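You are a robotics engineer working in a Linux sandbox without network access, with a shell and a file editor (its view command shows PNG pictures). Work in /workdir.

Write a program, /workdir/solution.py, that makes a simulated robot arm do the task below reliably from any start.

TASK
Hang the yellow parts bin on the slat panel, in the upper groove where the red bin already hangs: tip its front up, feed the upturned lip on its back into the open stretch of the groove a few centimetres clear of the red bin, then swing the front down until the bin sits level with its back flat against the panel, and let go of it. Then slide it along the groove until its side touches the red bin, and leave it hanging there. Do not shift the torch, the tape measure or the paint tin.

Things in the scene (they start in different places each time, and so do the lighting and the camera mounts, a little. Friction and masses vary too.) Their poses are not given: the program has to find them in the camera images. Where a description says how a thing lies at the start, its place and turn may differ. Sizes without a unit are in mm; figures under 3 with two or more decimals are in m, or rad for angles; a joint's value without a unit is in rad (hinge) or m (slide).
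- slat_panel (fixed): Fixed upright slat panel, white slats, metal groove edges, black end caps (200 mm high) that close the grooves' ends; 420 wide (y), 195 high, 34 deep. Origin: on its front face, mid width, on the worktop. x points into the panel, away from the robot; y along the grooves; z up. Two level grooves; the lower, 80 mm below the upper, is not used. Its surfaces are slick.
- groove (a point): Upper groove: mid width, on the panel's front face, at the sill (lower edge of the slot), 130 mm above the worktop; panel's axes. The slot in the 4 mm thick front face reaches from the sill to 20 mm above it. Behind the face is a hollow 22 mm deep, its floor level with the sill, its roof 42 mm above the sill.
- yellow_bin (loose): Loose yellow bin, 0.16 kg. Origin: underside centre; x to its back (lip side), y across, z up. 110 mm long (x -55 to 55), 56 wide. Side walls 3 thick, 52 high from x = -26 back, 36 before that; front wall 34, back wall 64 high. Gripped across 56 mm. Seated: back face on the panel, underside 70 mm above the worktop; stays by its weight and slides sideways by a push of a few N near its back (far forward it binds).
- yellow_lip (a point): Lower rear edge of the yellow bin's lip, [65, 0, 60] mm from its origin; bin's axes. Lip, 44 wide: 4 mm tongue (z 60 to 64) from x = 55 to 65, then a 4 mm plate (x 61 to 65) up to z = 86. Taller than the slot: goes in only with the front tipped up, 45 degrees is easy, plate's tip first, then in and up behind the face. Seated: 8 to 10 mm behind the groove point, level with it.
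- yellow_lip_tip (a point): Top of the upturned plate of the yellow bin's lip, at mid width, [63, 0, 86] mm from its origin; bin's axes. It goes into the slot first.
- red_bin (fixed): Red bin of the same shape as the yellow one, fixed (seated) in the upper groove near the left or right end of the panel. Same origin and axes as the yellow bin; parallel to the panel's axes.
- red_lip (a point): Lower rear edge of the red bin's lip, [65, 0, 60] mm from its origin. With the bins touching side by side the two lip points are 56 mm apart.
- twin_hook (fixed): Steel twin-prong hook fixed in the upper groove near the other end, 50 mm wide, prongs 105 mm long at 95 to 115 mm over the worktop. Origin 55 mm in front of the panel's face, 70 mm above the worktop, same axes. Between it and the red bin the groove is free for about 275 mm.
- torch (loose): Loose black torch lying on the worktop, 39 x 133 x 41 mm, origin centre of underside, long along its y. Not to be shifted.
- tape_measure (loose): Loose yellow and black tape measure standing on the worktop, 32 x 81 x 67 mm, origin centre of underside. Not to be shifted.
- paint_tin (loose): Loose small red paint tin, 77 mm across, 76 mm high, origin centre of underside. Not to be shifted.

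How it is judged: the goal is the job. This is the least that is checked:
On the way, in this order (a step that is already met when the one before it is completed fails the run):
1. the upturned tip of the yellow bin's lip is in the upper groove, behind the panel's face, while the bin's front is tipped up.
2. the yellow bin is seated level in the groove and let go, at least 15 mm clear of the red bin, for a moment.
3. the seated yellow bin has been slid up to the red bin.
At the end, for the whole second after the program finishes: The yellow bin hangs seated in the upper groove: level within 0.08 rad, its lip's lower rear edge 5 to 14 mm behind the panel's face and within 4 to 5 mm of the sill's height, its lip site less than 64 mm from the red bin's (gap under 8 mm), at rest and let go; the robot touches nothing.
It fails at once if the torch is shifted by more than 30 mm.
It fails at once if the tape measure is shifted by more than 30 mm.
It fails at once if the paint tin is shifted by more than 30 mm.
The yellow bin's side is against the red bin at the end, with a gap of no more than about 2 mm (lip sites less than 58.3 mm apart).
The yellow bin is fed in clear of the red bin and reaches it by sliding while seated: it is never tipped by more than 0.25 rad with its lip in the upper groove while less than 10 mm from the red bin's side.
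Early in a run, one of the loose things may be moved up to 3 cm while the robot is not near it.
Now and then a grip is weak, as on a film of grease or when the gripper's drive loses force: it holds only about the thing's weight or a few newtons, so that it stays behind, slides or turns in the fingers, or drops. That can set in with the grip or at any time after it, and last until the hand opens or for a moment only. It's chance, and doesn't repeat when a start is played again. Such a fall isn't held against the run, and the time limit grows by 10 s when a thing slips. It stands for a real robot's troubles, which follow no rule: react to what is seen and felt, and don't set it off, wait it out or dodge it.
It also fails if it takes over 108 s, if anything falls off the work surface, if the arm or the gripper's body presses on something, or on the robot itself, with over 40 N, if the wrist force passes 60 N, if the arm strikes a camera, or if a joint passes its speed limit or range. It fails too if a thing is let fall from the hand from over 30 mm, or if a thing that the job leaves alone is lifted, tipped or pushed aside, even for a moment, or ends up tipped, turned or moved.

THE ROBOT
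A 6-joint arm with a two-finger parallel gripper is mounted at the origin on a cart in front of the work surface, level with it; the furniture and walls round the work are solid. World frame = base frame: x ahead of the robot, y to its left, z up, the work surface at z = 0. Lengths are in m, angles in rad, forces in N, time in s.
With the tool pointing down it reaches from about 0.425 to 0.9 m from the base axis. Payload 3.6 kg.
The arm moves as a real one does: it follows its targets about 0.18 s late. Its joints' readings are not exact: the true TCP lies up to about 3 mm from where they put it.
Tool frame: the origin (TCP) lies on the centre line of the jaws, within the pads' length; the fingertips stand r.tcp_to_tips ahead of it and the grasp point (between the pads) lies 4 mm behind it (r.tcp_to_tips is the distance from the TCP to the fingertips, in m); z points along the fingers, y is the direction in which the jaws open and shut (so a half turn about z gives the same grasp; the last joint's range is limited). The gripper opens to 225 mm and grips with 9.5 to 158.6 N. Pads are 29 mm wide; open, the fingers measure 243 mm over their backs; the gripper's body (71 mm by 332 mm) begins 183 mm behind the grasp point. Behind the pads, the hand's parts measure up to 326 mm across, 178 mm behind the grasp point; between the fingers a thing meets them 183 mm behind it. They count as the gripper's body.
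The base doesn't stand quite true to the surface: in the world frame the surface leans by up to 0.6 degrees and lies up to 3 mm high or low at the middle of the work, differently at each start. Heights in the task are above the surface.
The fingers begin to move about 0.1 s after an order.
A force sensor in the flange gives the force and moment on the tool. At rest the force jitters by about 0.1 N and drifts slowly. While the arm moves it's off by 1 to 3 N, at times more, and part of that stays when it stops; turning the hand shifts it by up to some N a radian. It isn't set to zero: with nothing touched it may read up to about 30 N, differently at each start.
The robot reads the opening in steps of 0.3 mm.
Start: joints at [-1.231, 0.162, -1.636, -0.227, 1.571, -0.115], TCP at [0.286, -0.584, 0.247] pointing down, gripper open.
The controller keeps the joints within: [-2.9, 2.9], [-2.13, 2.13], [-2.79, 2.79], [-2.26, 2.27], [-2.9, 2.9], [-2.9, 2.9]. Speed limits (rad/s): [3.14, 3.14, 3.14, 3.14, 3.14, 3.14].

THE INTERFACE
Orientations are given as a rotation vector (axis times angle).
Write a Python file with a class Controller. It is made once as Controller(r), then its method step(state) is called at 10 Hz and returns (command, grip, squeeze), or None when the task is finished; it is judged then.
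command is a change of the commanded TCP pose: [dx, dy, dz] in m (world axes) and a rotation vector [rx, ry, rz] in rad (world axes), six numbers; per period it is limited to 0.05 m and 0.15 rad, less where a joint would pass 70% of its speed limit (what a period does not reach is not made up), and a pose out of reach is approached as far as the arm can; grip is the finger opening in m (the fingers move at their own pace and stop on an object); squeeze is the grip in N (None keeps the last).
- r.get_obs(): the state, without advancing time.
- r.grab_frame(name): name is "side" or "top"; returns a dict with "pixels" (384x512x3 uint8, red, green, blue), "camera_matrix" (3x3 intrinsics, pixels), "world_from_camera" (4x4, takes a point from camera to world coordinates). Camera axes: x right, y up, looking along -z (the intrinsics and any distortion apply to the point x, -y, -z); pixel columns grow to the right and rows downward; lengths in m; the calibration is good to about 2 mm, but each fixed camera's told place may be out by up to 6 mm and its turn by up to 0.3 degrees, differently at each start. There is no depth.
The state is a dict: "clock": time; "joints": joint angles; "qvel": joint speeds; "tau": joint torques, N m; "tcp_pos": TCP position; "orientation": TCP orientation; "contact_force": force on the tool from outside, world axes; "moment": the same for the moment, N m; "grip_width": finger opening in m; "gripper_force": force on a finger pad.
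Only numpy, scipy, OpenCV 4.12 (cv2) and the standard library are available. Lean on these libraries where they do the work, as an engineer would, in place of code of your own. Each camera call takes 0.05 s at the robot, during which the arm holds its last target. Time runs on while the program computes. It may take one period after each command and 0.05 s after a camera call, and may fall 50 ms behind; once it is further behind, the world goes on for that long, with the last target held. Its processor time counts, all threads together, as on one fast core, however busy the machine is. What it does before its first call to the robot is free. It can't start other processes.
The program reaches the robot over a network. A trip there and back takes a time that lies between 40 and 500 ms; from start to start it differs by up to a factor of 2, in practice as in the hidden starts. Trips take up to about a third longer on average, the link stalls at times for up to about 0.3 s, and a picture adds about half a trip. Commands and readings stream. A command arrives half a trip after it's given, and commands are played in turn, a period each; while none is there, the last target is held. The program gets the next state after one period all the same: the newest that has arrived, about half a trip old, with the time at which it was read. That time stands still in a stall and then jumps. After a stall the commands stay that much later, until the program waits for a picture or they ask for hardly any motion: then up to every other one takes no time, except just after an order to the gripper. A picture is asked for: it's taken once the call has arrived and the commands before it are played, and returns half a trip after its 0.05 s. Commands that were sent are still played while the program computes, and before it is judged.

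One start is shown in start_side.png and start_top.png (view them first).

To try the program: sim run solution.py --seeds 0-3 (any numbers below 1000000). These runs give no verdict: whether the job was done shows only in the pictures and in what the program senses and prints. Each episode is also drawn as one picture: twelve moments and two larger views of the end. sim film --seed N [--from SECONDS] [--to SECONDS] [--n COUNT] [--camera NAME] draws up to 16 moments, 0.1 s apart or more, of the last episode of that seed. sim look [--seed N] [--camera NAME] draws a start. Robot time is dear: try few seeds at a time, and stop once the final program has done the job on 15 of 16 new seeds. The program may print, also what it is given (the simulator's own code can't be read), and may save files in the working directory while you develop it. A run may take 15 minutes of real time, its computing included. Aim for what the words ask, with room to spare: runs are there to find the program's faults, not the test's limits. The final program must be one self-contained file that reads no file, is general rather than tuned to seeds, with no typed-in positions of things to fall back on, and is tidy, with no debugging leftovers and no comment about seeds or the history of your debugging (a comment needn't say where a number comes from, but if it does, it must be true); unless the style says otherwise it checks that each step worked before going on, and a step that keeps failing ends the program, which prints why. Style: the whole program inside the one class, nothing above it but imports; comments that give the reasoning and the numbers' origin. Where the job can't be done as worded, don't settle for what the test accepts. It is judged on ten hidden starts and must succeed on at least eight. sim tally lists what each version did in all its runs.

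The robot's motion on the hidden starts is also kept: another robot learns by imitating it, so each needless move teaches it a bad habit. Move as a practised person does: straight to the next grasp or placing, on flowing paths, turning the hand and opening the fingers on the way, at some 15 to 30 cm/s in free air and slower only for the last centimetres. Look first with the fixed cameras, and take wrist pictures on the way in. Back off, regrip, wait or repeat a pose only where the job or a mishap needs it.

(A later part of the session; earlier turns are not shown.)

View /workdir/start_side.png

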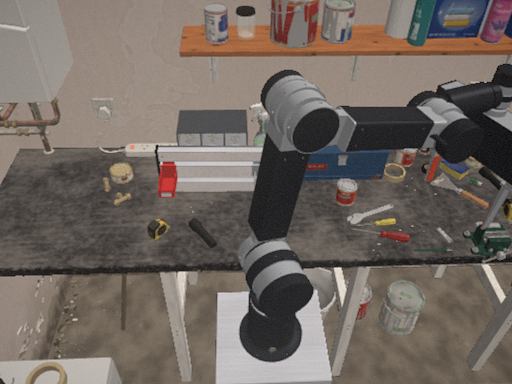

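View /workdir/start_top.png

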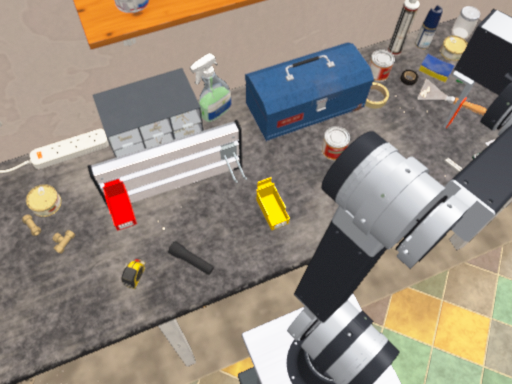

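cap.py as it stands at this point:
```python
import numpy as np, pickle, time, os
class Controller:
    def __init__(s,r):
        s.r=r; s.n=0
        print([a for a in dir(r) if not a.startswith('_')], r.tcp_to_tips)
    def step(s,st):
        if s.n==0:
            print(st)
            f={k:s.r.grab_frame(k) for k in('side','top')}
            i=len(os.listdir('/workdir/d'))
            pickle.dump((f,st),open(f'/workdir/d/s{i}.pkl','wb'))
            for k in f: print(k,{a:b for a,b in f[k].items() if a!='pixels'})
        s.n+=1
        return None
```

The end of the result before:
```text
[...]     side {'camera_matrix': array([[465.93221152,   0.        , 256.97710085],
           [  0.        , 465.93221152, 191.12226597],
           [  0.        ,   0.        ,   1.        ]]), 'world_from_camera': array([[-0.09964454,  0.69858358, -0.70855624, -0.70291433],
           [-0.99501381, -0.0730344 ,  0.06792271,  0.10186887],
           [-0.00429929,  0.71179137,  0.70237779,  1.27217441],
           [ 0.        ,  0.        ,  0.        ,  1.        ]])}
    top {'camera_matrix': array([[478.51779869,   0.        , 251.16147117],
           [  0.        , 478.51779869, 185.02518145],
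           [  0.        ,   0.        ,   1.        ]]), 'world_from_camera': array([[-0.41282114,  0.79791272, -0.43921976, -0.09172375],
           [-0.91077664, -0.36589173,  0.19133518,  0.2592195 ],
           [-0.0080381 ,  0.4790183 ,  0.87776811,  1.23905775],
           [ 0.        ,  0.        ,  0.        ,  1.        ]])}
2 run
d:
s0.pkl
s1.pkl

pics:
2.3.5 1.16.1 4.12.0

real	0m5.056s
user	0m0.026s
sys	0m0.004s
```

```bash
cd /workdir; sed -i '/print/d' cap.py; sim run cap.py --seeds 2-11 | grep -c ran; ls d; cat > v.py <<'E'
import pickle,cv2,numpy as np
for k in('top','side'):
    ims=[pickle.load(open(f'd/s{i}.pkl','rb'))[0][k]['pixels'][:,:,::-1] for i in range(12)]
    cv2.imwrite(f'all_{k}.png',np.vstack([np.hstack(ims[i*3:i*3+3]) for i in range(4)]))
E
python3 v.py; sim look --seed 0; ls pics
```

View /workdir/all_top.png

View /workdir/all_side.png

```text
10
s0.pkl
s1.pkl
s10.pkl
s11.pkl
s2.pkl
s3.pkl
s4.pkl
s5.pkl
s6.pkl
s7.pkl
s8.pkl
s9.pkl
picture: /workdir/pics/look_1.png
look_1.png
```

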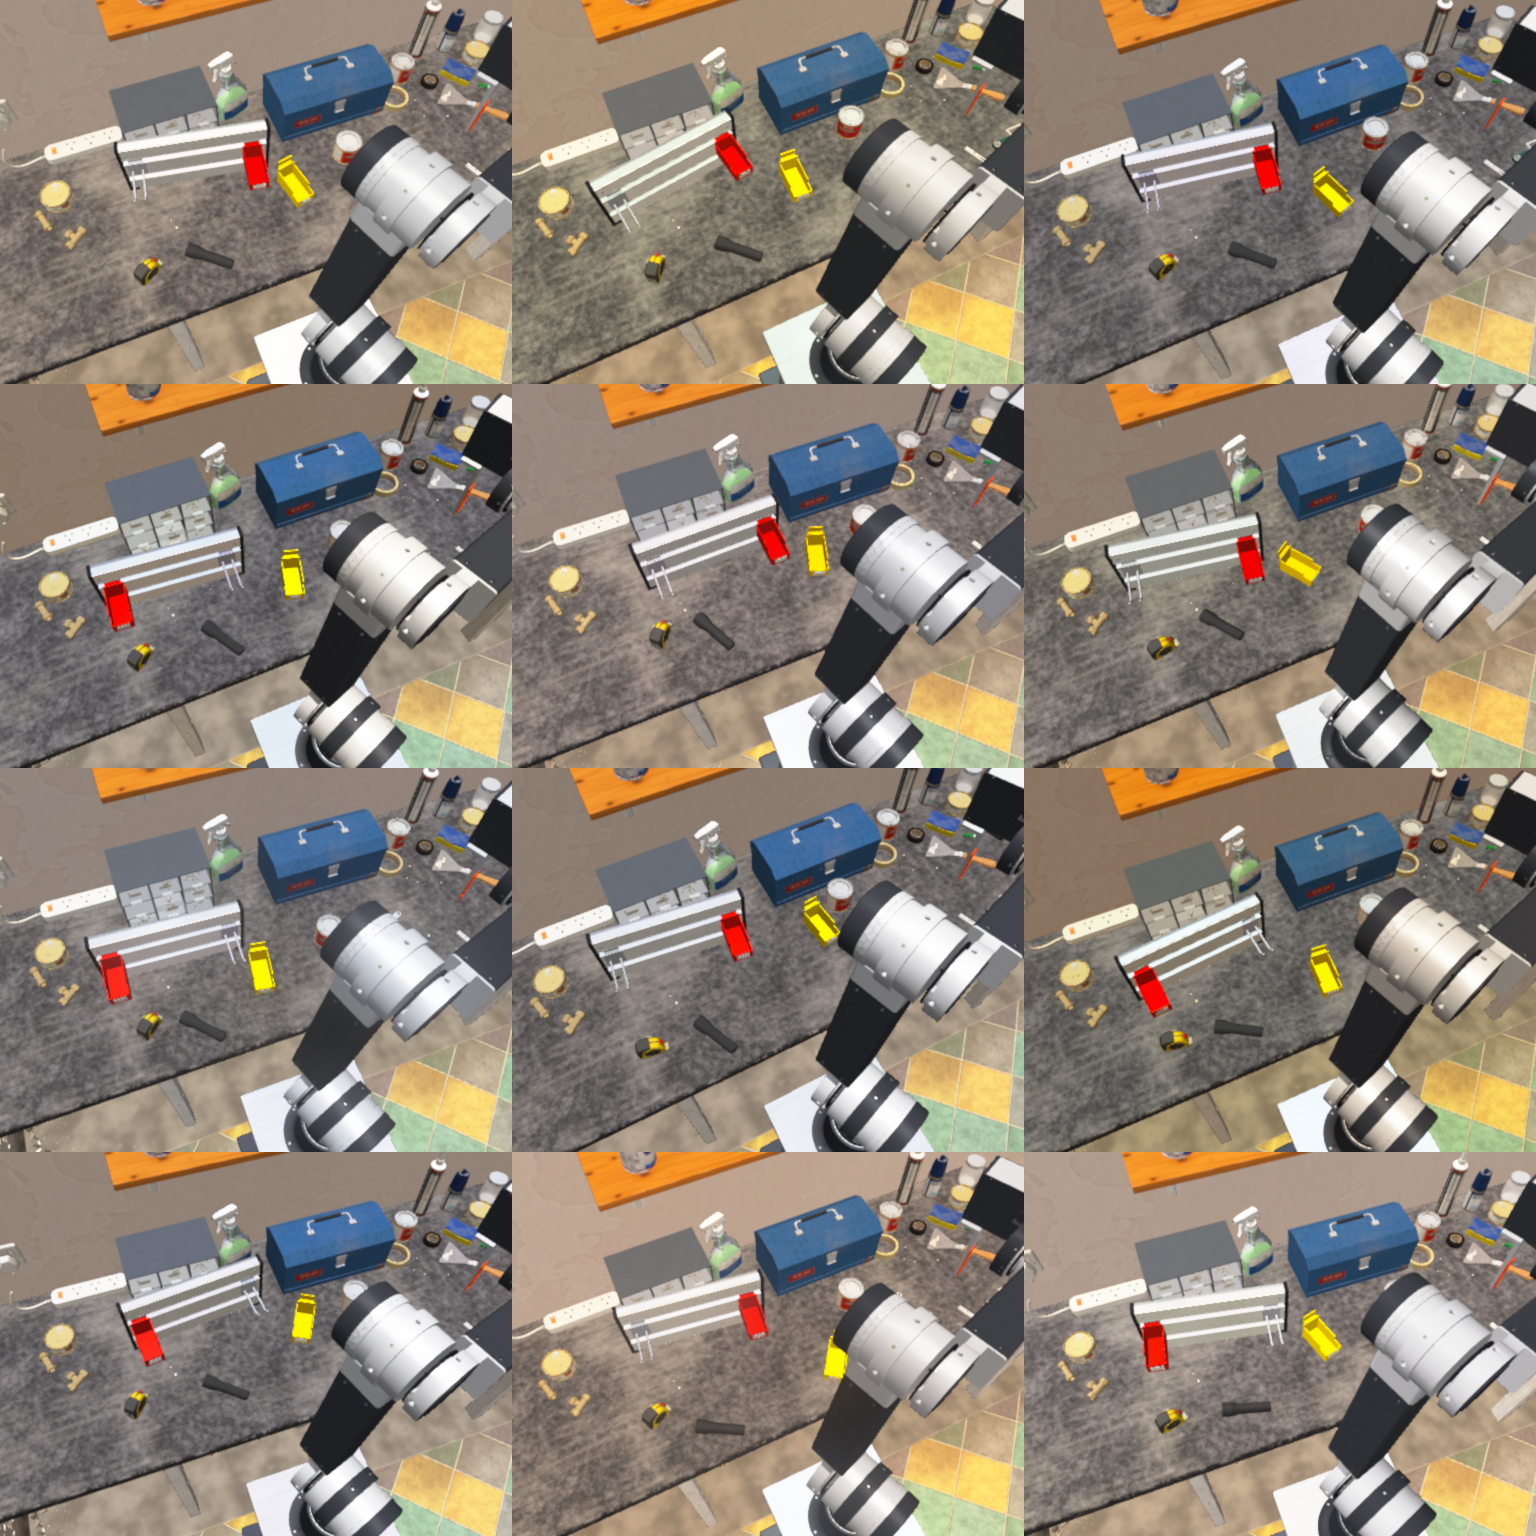

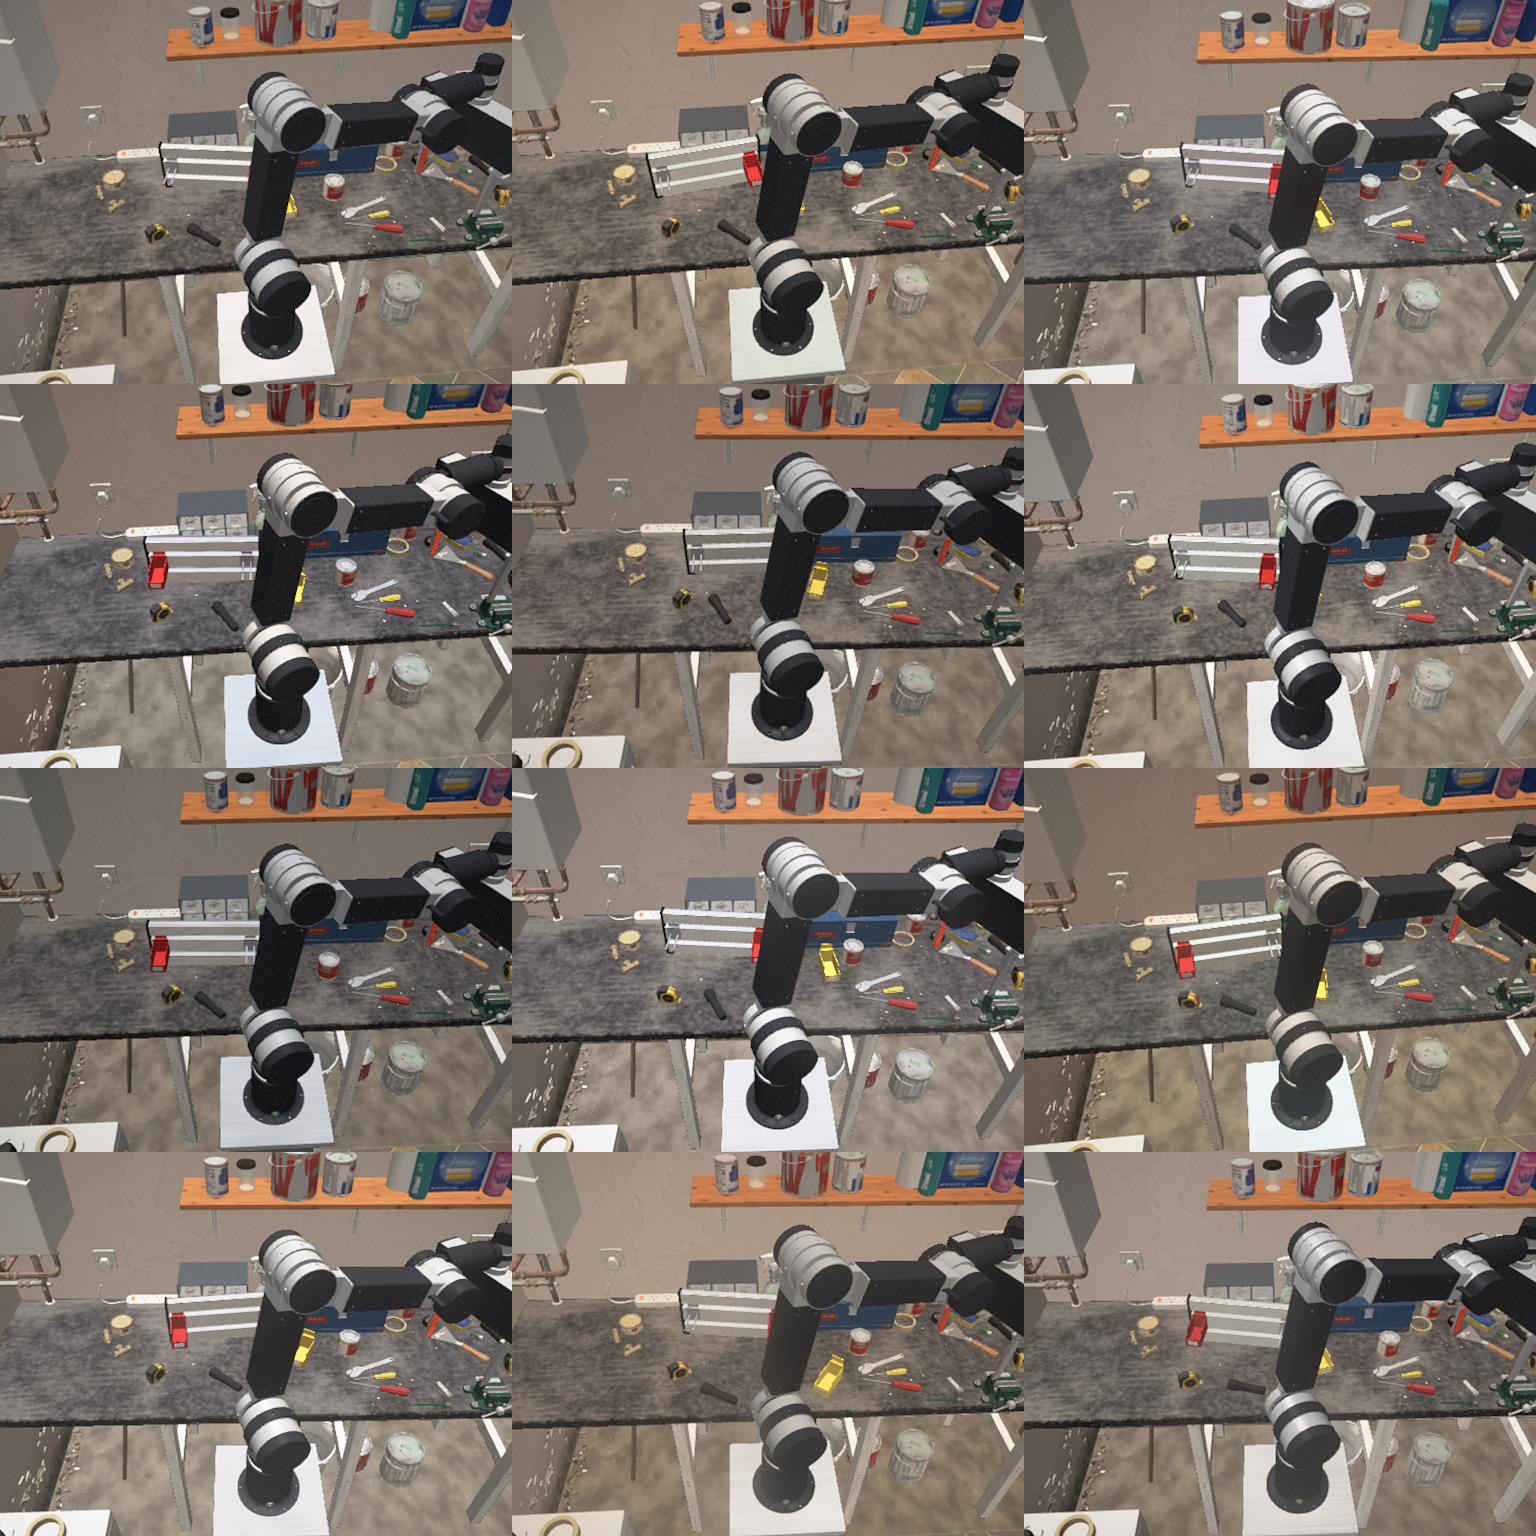

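```bash
cd /workdir; cat > v.py <<'E'
import pickle,cv2,numpy as np
ims=[cv2.resize(pickle.load(open(f'd/s{i}.pkl','rb'))[0]['top']['pixels'][100:250,70:350,::-1],None,fx=5,fy=5,interpolation=cv2.INTER_CUBIC) for i in (0,3)]
cv2.imwrite('z.png',np.vstack(ims))
ims=[cv2.resize(pickle.load(open(f'd/s{i}.pkl','rb'))[0]['side']['pixels'][130:250,120:360,::-1],None,fx=6,fy=6,interpolation=cv2.INTER_CUBIC) for i in (1,7)]
cv2.imwrite('z2.png',np.vstack(ims))
E
python3 v.py
```

View /workdir/z.png

View /workdir/z2.png

View /workdir/pics/look_1.png

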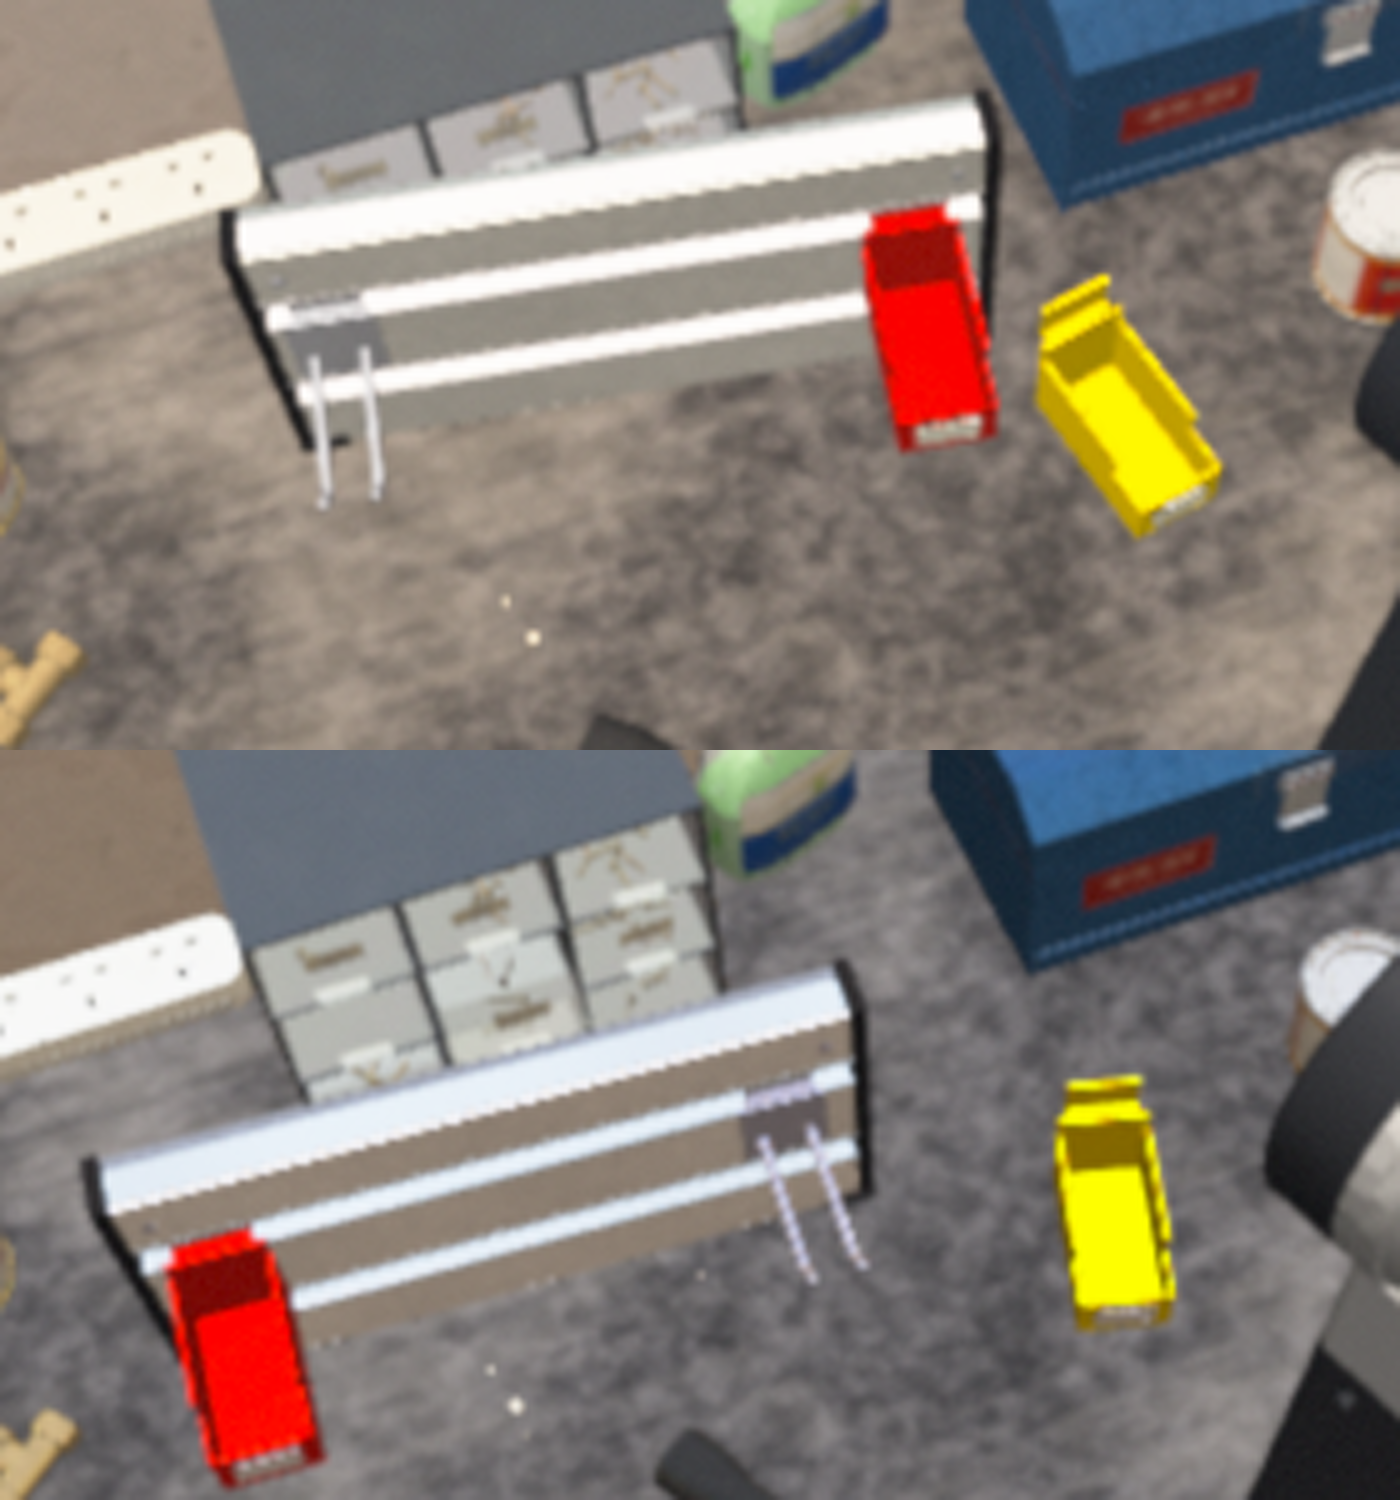

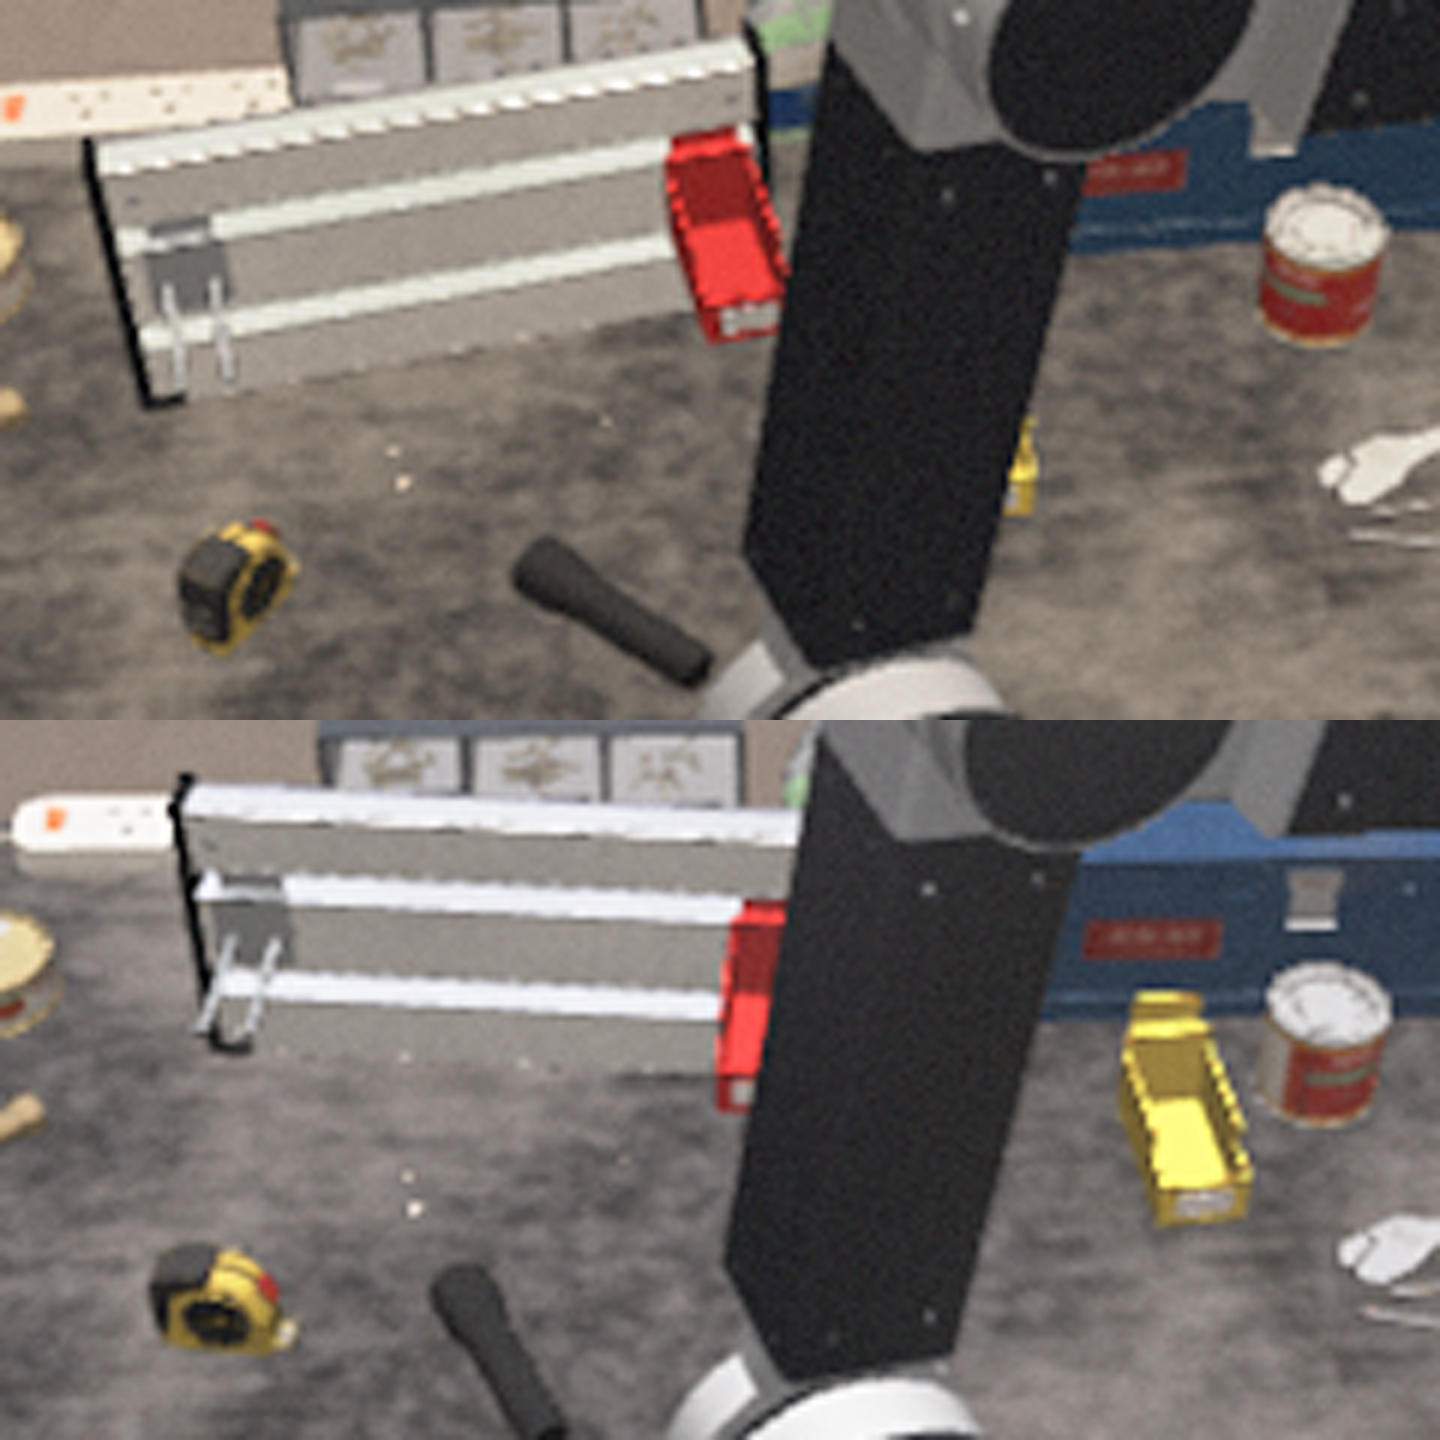

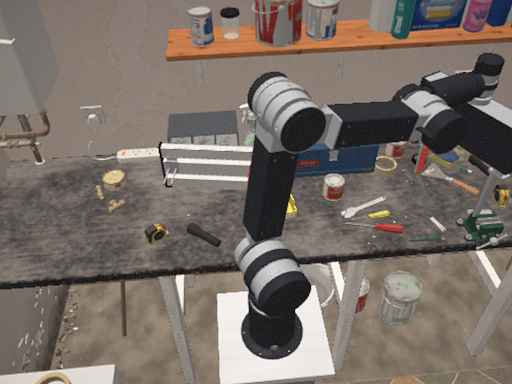

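```bash
cd /workdir; cat > vis.py <<'E'
import numpy as np, cv2, pickle, time
from scipy.spatial.transform import Rotation as Rot
from scipy.ndimage import map_coordinates
from scipy.optimize import least_squares
B=np.array([[-52,52,-25,25,0,3],[-55,-52,-25,25,0,34],[52,55,-25,25,0,64],
 [-26,55,25,28,0,52],[-55,-26,25,28,0,36],[-26,55,-28,-25,0,52],[-55,-26,-28,-25,0,36],
 [55,65,-22,22,60,64],[61,65,-22,22,64,86]]).reshape(-1,3,2)/1000
IDX=np.array([[i>>2&1,i>>1&1,i&1] for i in range(8)])
COR=np.stack([B[:,a,IDX[:,a]] for a in range(3)],-1)
FACE=np.array([[[0,1,3,2],[4,5,7,6]],[[0,1,5,4],[2,3,7,6]],[[0,2,6,4],[1,3,7,5]]])
def pose(p,rv=(0,0,0)):
    T=np.eye(4);T[:3,:3]=Rot.from_rotvec(rv).as_matrix();T[:3,3]=p;return T
def proj(f,P):
    T=f['world_from_camera'];c=(P-T[:3,3])@T[:3,:3]*[1,-1,-1];u=c@f['camera_matrix'].T
    return u[...,:2]/u[...,2:]
def back(f,uv,z):
    T=f['world_from_camera'];d=T[:3,:3]@(np.linalg.solve(f['camera_matrix'],[*uv,1])*[1,-1,-1])
    return T[:3,3]+d*(z-T[2,3])/d[2]
def chroma(f,c):
    p=f['pixels'].astype(np.float32);R,G,Bl=p[...,0],p[...,1],p[...,2]
    return (np.minimum(R,G)-Bl if c=='y' else R-np.maximum(G,Bl))
def render(f,T,roi,S=4,sig=0.7):
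    x0,y0,w,h=roi
    eye=(f['world_from_camera'][:3,3]-T[:3,3])@T[:3,:3]
    uv=proj(f,COR@T[:3,:3].T+T[:3,3])
    q=np.round(((uv-[x0,y0]+.5)*S-.5)*16).astype(np.int32)
    d=np.maximum(0,np.maximum(B[:,:,0]-eye,eye-B[:,:,1]))
    im=np.zeros((h*S,w*S,3),np.uint8)
    for i in np.lexsort((-d[:,2],-d[:,0],-d[:,1])):
        for a in range(3):
            if d[i,a]>0:
                col=[0,0,0];col[a]=255
                cv2.fillConvexPoly(im,q[i,FACE[a,int(eye[a]>B[i,a,1])]],col,8,4)
    im=cv2.resize(im,(w,h),interpolation=cv2.INTER_AREA).astype(np.float32)/255
    return cv2.GaussianBlur(im,(5,5),sig)
def window(f,T,m=8):
    uv=proj(f,COR.reshape(-1,3)@T[:3,:3].T+T[:3,3])
    lo=np.maximum(uv.min(0).astype(int)-m,0);hi=np.minimum(uv.max(0).astype(int)+m,[512,384])
    return (*lo,*(hi-lo))
def fit(f,c,mk,x,steps,it=10,sig=.7):
    roi=window(f,mk(x));x0,y0,w,h=roi;obs=chroma(f,c)[y0:y0+h,x0:x0+w].ravel()
    W=np.ones(len(obs));x=np.array(x,float)
    for k in range(it):
        A=np.c_[render(f,mk(x),roi,sig=sig).reshape(-1,3),np.ones(len(obs))]
        co=np.linalg.lstsq(A*W[:,None],obs*W,rcond=None)[0];r=obs-A@co
        W=1/np.sqrt(1+(r/(60 if k<4 else 25))**2)
        J=np.stack([(render(f,mk(x+s),roi,sig=sig)-render(f,mk(x-s),roi,sig=sig)).reshape(-1,3)@co[:3]/2 for s in np.diag(steps)],1)
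        x+=np.linalg.lstsq(np.c_[J,A]*W[:,None],r*W,rcond=None)[0][:len(x)]*steps
    return x,co,np.sqrt(np.mean(r**2)),obs.reshape(h,w),(A@co).reshape(h,w)
def find(f,c,z):
    ch=chroma(f,c);p=f['pixels']
    m=((ch>70)&(ch>.6*p.max(2))).astype(np.uint8)
    n,lab,st,ce=cv2.connectedComponentsWithStats(m)
    i=1+st[1:,4].argmax();p0=back(f,ce[i],z+.03)
    mk=lambda x:pose([x[0],x[1],z],[0,0,x[2]])
    roi=window(f,mk([*p0[:2],0]),15);x0,y0,w,h=roi;obs=ch[y0:y0+h,x0:x0+w].ravel();best=[]
    for a in np.arange(-3.14,3.14,.2):
        A=np.c_[render(f,mk([*p0[:2],a]),roi,2).reshape(-1,3),np.ones(len(obs))]
        best.append((np.sum((obs-A@np.linalg.lstsq(A,obs,rcond=None)[0])**2),a))
    return fit(f,c,mk,[*p0[:2],min(best)[1]],np.array([.001,.001,.02]))
def panel(f,red):
    g=f['pixels'].astype(np.float32).mean(2)
    def prof(x,yaw,ys,zs):
        T=pose([*red[:2],0],[0,0,yaw]);P=np.stack(np.broadcast_arrays(x,ys[:,None],zs[None]),-1)@T[:3,:3].T+T[:3,3]
        uv=proj(f,P);return map_coordinates(g,[uv[...,1],uv[...,0]],order=1)
    sc=[]
    for s in(-1,1):
        for yaw in red[2]+np.arange(-.1,.1,.01):
            p=prof(.055,yaw,s*np.arange(.06,.28,.004),np.array([.06,.14,.1,.17]))
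            sc.append((np.mean(p[:,:2].min(1)-p[:,2:].max(1)),s,yaw))
    c,s,yaw=max(sc);x=.055
    ys=s*np.arange(.06,.28,.003);dz=np.arange(-.009,.0091,.0005)
    for k in range(3):
        rows=[];rhs=[];ee=[]
        for z,sg in((.05,1),(.07,-1),(.13,1),(.15,-1)):
            d=np.maximum(sg*np.diff(prof(x,yaw,ys,z+dz),axis=1),0)**2
            e=d@(dz[1:]+dz[:-1])/2/d.sum(1);ee.append(e)
        eye=f['world_from_camera'][:3,3];n=np.array([np.cos(yaw),np.sin(yaw),0])
        k_=(x+(np.r_[red[:2],0]-eye)@n)/(eye[2]-.1)
        pf=np.polyfit(ys,np.mean(ee,0)*k_,1);x+=pf[1];yaw-=pf[0]
    return c,s,x,yaw,np.mean(ee,1)*1e3,np.std(ee,1)*1e3
if __name__=='__main__':
  np.set_printoptions(precision=4,suppress=True,linewidth=200);out=[]
  for i in range(12):
    F=pickle.load(open(f'd/s{i}.pkl','rb'))[0]
    for k in('top','side'):
        t=time.time();y=find(F[k],'y',0);r=find(F[k],'r',.07);p=panel(F[k],r[0])
        print(i,k,y[0],round(y[2]),r[0],round(r[2]),np.array(p[:4]),p[4].round(1),p[5].round(1),round(time.time()-t,2))
        if k=='top' and i<6: out.append(np.hstack([cv2.resize(a,(250,250),interpolation=0) for o in(y,r) for a in(o[3],o[4],128+o[3]-o[4])]))
  cv2.imwrite('z.png',np.vstack(out).clip(0,255).astype(np.uint8))
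E
python3 vis.py
```

View /workdir/z.png

```text
0 top [ 0.508  -0.1117  0.1662] 14 [ 0.5652 -0.0086 -0.1858] 28 [109.2723   1.       0.0552  -0.1814] [-3.1  2.5 -2.3  2.8] [0.4 0.3 0.3 0.3] 0.09
Traceback (most recent call last):
  File "/workdir/vis.py", line 87, in <module>
    t=time.time();y=find(F[k],'y',0);r=find(F[k],'r',.07);p=panel(F[k],r[0])
                    ~~~~^^^^^^^^^^^^
  File "/workdir/vis.py", line 54, in find
    i=1+st[1:,4].argmax();p0=back(f,ce[i],z+.03)
        ~~~~~~~~~~~~~~~^^
ValueError: attempt to get argmax of an empty sequence
```

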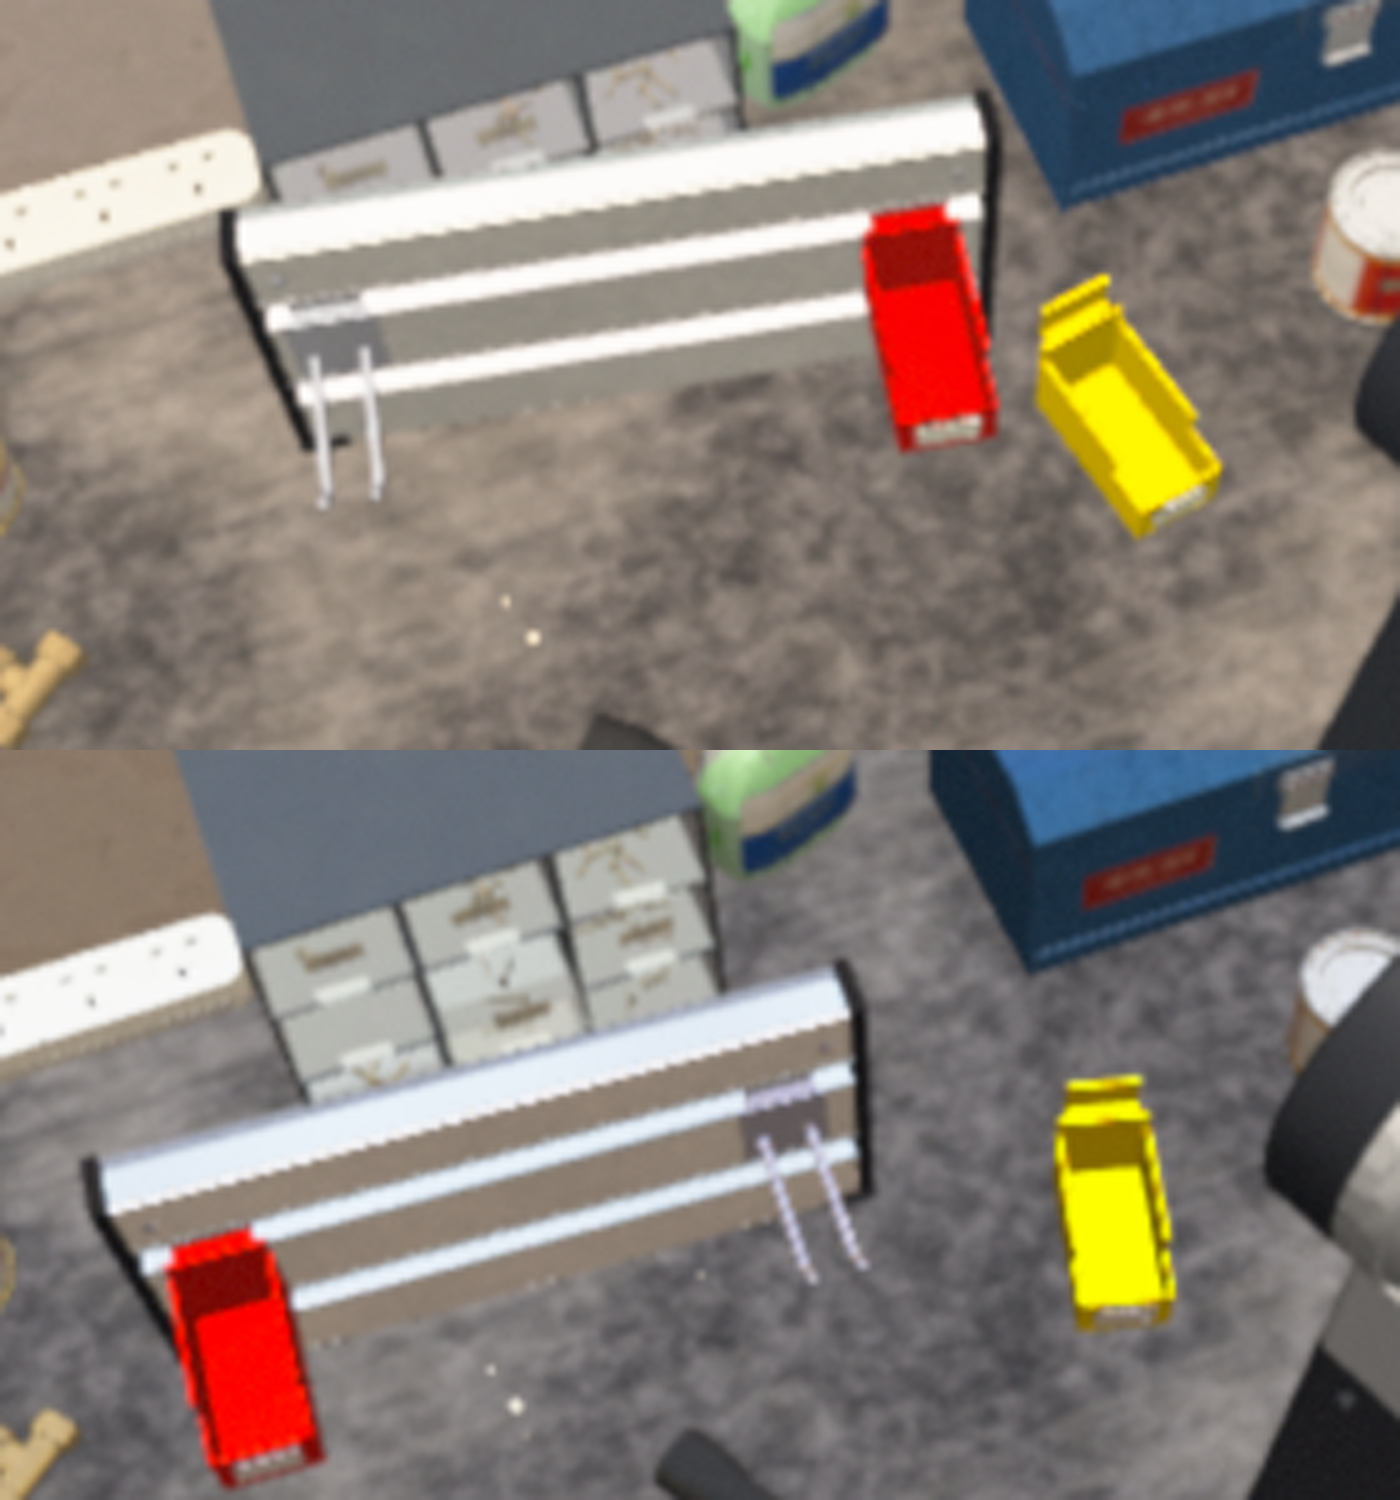

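```bash
cd /workdir; python3 - <<'E'
s=open('vis.py').read()
s=s.replace("m=((ch>70)&(ch>.6*p.max(2))).astype(np.uint8)","m=((ch>60)&(ch>(.4 if c=='y' else .6)*p.max(2))).astype(np.uint8);m[:120]=0;m[:,370:]=0;m[260:]=0")
s=s.replace("t=time.time();y=find(F[k],'y',0);r=find(F[k],'r',.07);p=panel(F[k],r[0])","try: t=time.time();y=find(F[k],'y',0);r=find(F[k],'r',.07);p=panel(F[k],r[0])\n        except ValueError: continue")
open('vis.py','w').write(s)
E
python3 vis.py
```

View /workdir/z.png

```text
0 top [ 0.5079 -0.1117  0.1655] 14 [ 0.5652 -0.0086 -0.1858] 28 [109.2683   1.       0.0552  -0.1814] [-3.1  2.5 -2.3  2.8] [0.4 0.3 0.3 0.3] 0.09
0 side [ 0.4617 -0.124  -3.0774] 19 [ 0.4413 -0.2694  2.8004] 13 [-4.7621 -1.         nan     nan] [nan nan nan nan] [nan nan nan nan] 0.07
1 top [ 0.4937 -0.0972 -0.0474] 17 [ 0.6026  0.0504 -3.018 ] 43 [-6.4941  1.         nan     nan] [nan nan nan nan] [nan nan nan nan] 0.09
1 side [ 0.4489 -0.1391  2.1976] 12 [0.5956 0.0375 0.1348] 23 [69.314   1.      0.054   0.1596] [-0.1 -0.1  0.3 -0.1] [0.8 0.6 0.7 0.6] 0.08
2 top [ 0.4568 -0.1468  0.2993] 13 [ 0.5675  0.0109 -0.1638] 28 [108.471    1.       0.0541  -0.1545] [-2.   1.6 -1.4  1.8] [0.3 0.4 0.3 0.3] 0.09
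2 side [ 0.4556 -0.1523 -3.0097] 24 [ 0.5919  0.019  -0.1797] 32 [57.2614  1.         nan     nan] [nan nan nan nan] [nan nan nan nan] 0.07
3 top [ 0.4721 -0.1081 -0.2955] 21 [0.5498 0.3813 3.0922] 49 [-6.3745  1.         nan     nan] [nan nan nan nan] [nan nan nan nan] 0.09
3 side [ 0.4631 -0.1177 -0.5143] 24 [ 0.5405  0.3872 -0.0658] 18 [105.6136  -1.       0.0557  -0.0866] [-0.9  0.6 -0.7  1. ] [0.4 0.7 0.4 0.7] 0.08
4 top [ 0.5212 -0.1665 -0.3133] 21 [ 0.5711 -0.0453  0.0181] 29 [110.7097   1.       0.0551   0.0316] [-1.3  2.1 -1.9  1.1] [0.4 0.4 0.3 0.4] 0.08
4 side [ 0.5198 -0.1661 -0.3061] 12 [ 0.4688 -0.3108  2.6204] 14 [ 4.9496 -1.         nan     nan] [nan nan nan nan] [nan nan nan nan] 0.07
5 top [ 0.5151 -0.0725  0.5872] 10 [ 0.5486  0.0679 -0.1554] 26 [100.6881   1.       0.0552  -0.1537] [-1.8  1.7 -1.4  1.5] [0.4 0.4 0.4 0.4] 0.08
5 side [ 0.4549  0.3772 -3.1511] 12 [ 0.5493  0.0777 -0.1279] 19 [81.4432  1.      0.0562 -0.1592] [-0.9  1.1 -1.   0.9] [0.7 0.6 0.8 0.7] 0.07
6 top [ 0.4569 -0.0105 -0.1498] 15 [ 0.5412  0.3821 -3.1586] 41 [-5.6378  1.         nan     nan] [nan nan nan nan] [nan nan nan nan] 0.08
6 side [ 0.4317  0.3236 -3.139 ] 10 [ 0.571   0.384  -3.1436] 31 [-18.6648  -1.          nan      nan] [nan nan nan nan] [nan nan nan nan] 0.07
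7 top [ 0.5412 -0.2257  0.105 ] 20 [0.5834 0.033  3.0217] 44 [-9.1415 -1.         nan     nan] [nan nan nan nan] [nan nan nan nan] 0.08
7 side [ 0.5682 -0.2192 -3.0961] 31 [ 0.5813  0.0569 -0.2188] 35 [41.1528  1.      0.0452 -0.1078] [-1.3  1.  -1.3  0.8] [0.8 0.6 0.8 0.6] 0.07
8 top [ 0.4231 -0.1187 -0.0772] 14 [0.5307 0.3514 0.1033] 25 [127.9903  -1.       0.0544   0.1047] [-2.6  2.  -1.8  2.5] [0.5 0.6 0.4 0.7] 0.08
8 side [ 0.4151 -0.1339 -0.3448] 20 [0.5281 0.3483 0.1188] 15 [117.9852  -1.       0.0558   0.1048] [-1.6  1.3 -1.2  1.4] [0.6 0.4 0.5 0.3] 0.07
9 top [ 0.5498 -0.1547 -0.4978] 29 [0.5852 0.305  0.0962] 22 [113.2378  -1.       0.0548   0.1005] [-2.3  1.5 -1.3  2.1] [0.3 0.4 0.3 0.4] 0.08
9 side [ 0.5303 -0.1447 -0.451 ] 16 [0.5655 0.3112 0.125 ] 16 [99.6438 -1.      0.0553  0.1037] [-1.2  1.2 -1.1  1.1] [0.5 0.4 0.6 0.4] 0.07
10 top [ 0.3768 -0.1803  2.49  ] 41 [ 0.5775 -0.0129 -0.1352] 23 [83.897   1.      0.055  -0.1333] [-2.8  1.9 -1.8  2.7] [0.3 0.3 0.2 0.3] 0.08
10 side [ 0.3825 -0.178  -0.6405] 8 [ 0.4588 -0.2864  2.6075] 13 [-3.9394 -1.         nan     nan] [nan nan nan nan] [nan nan nan nan] 0.07
11 top [ 0.4966 -0.1194  0.2816] 14 [0.5948 0.3372 3.0107] 41 [-17.2975  -1.          nan      nan] [nan nan nan nan] [nan nan nan nan] 0.08
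11 side [ 0.4893 -0.1321  3.0174] 21 [ 0.5969  0.3469 -0.1497] 12 [59.6981 -1.      0.0556 -0.1621] [-0.   0.2 -0.  -0.2] [0.8 0.6 0.7 0.7] 0.07
/workdir/vis.py:77: RuntimeWarning: invalid value encountered in divide
  e=d@(dz[1:]+dz[:-1])/2/d.sum(1);ee.append(e)
```

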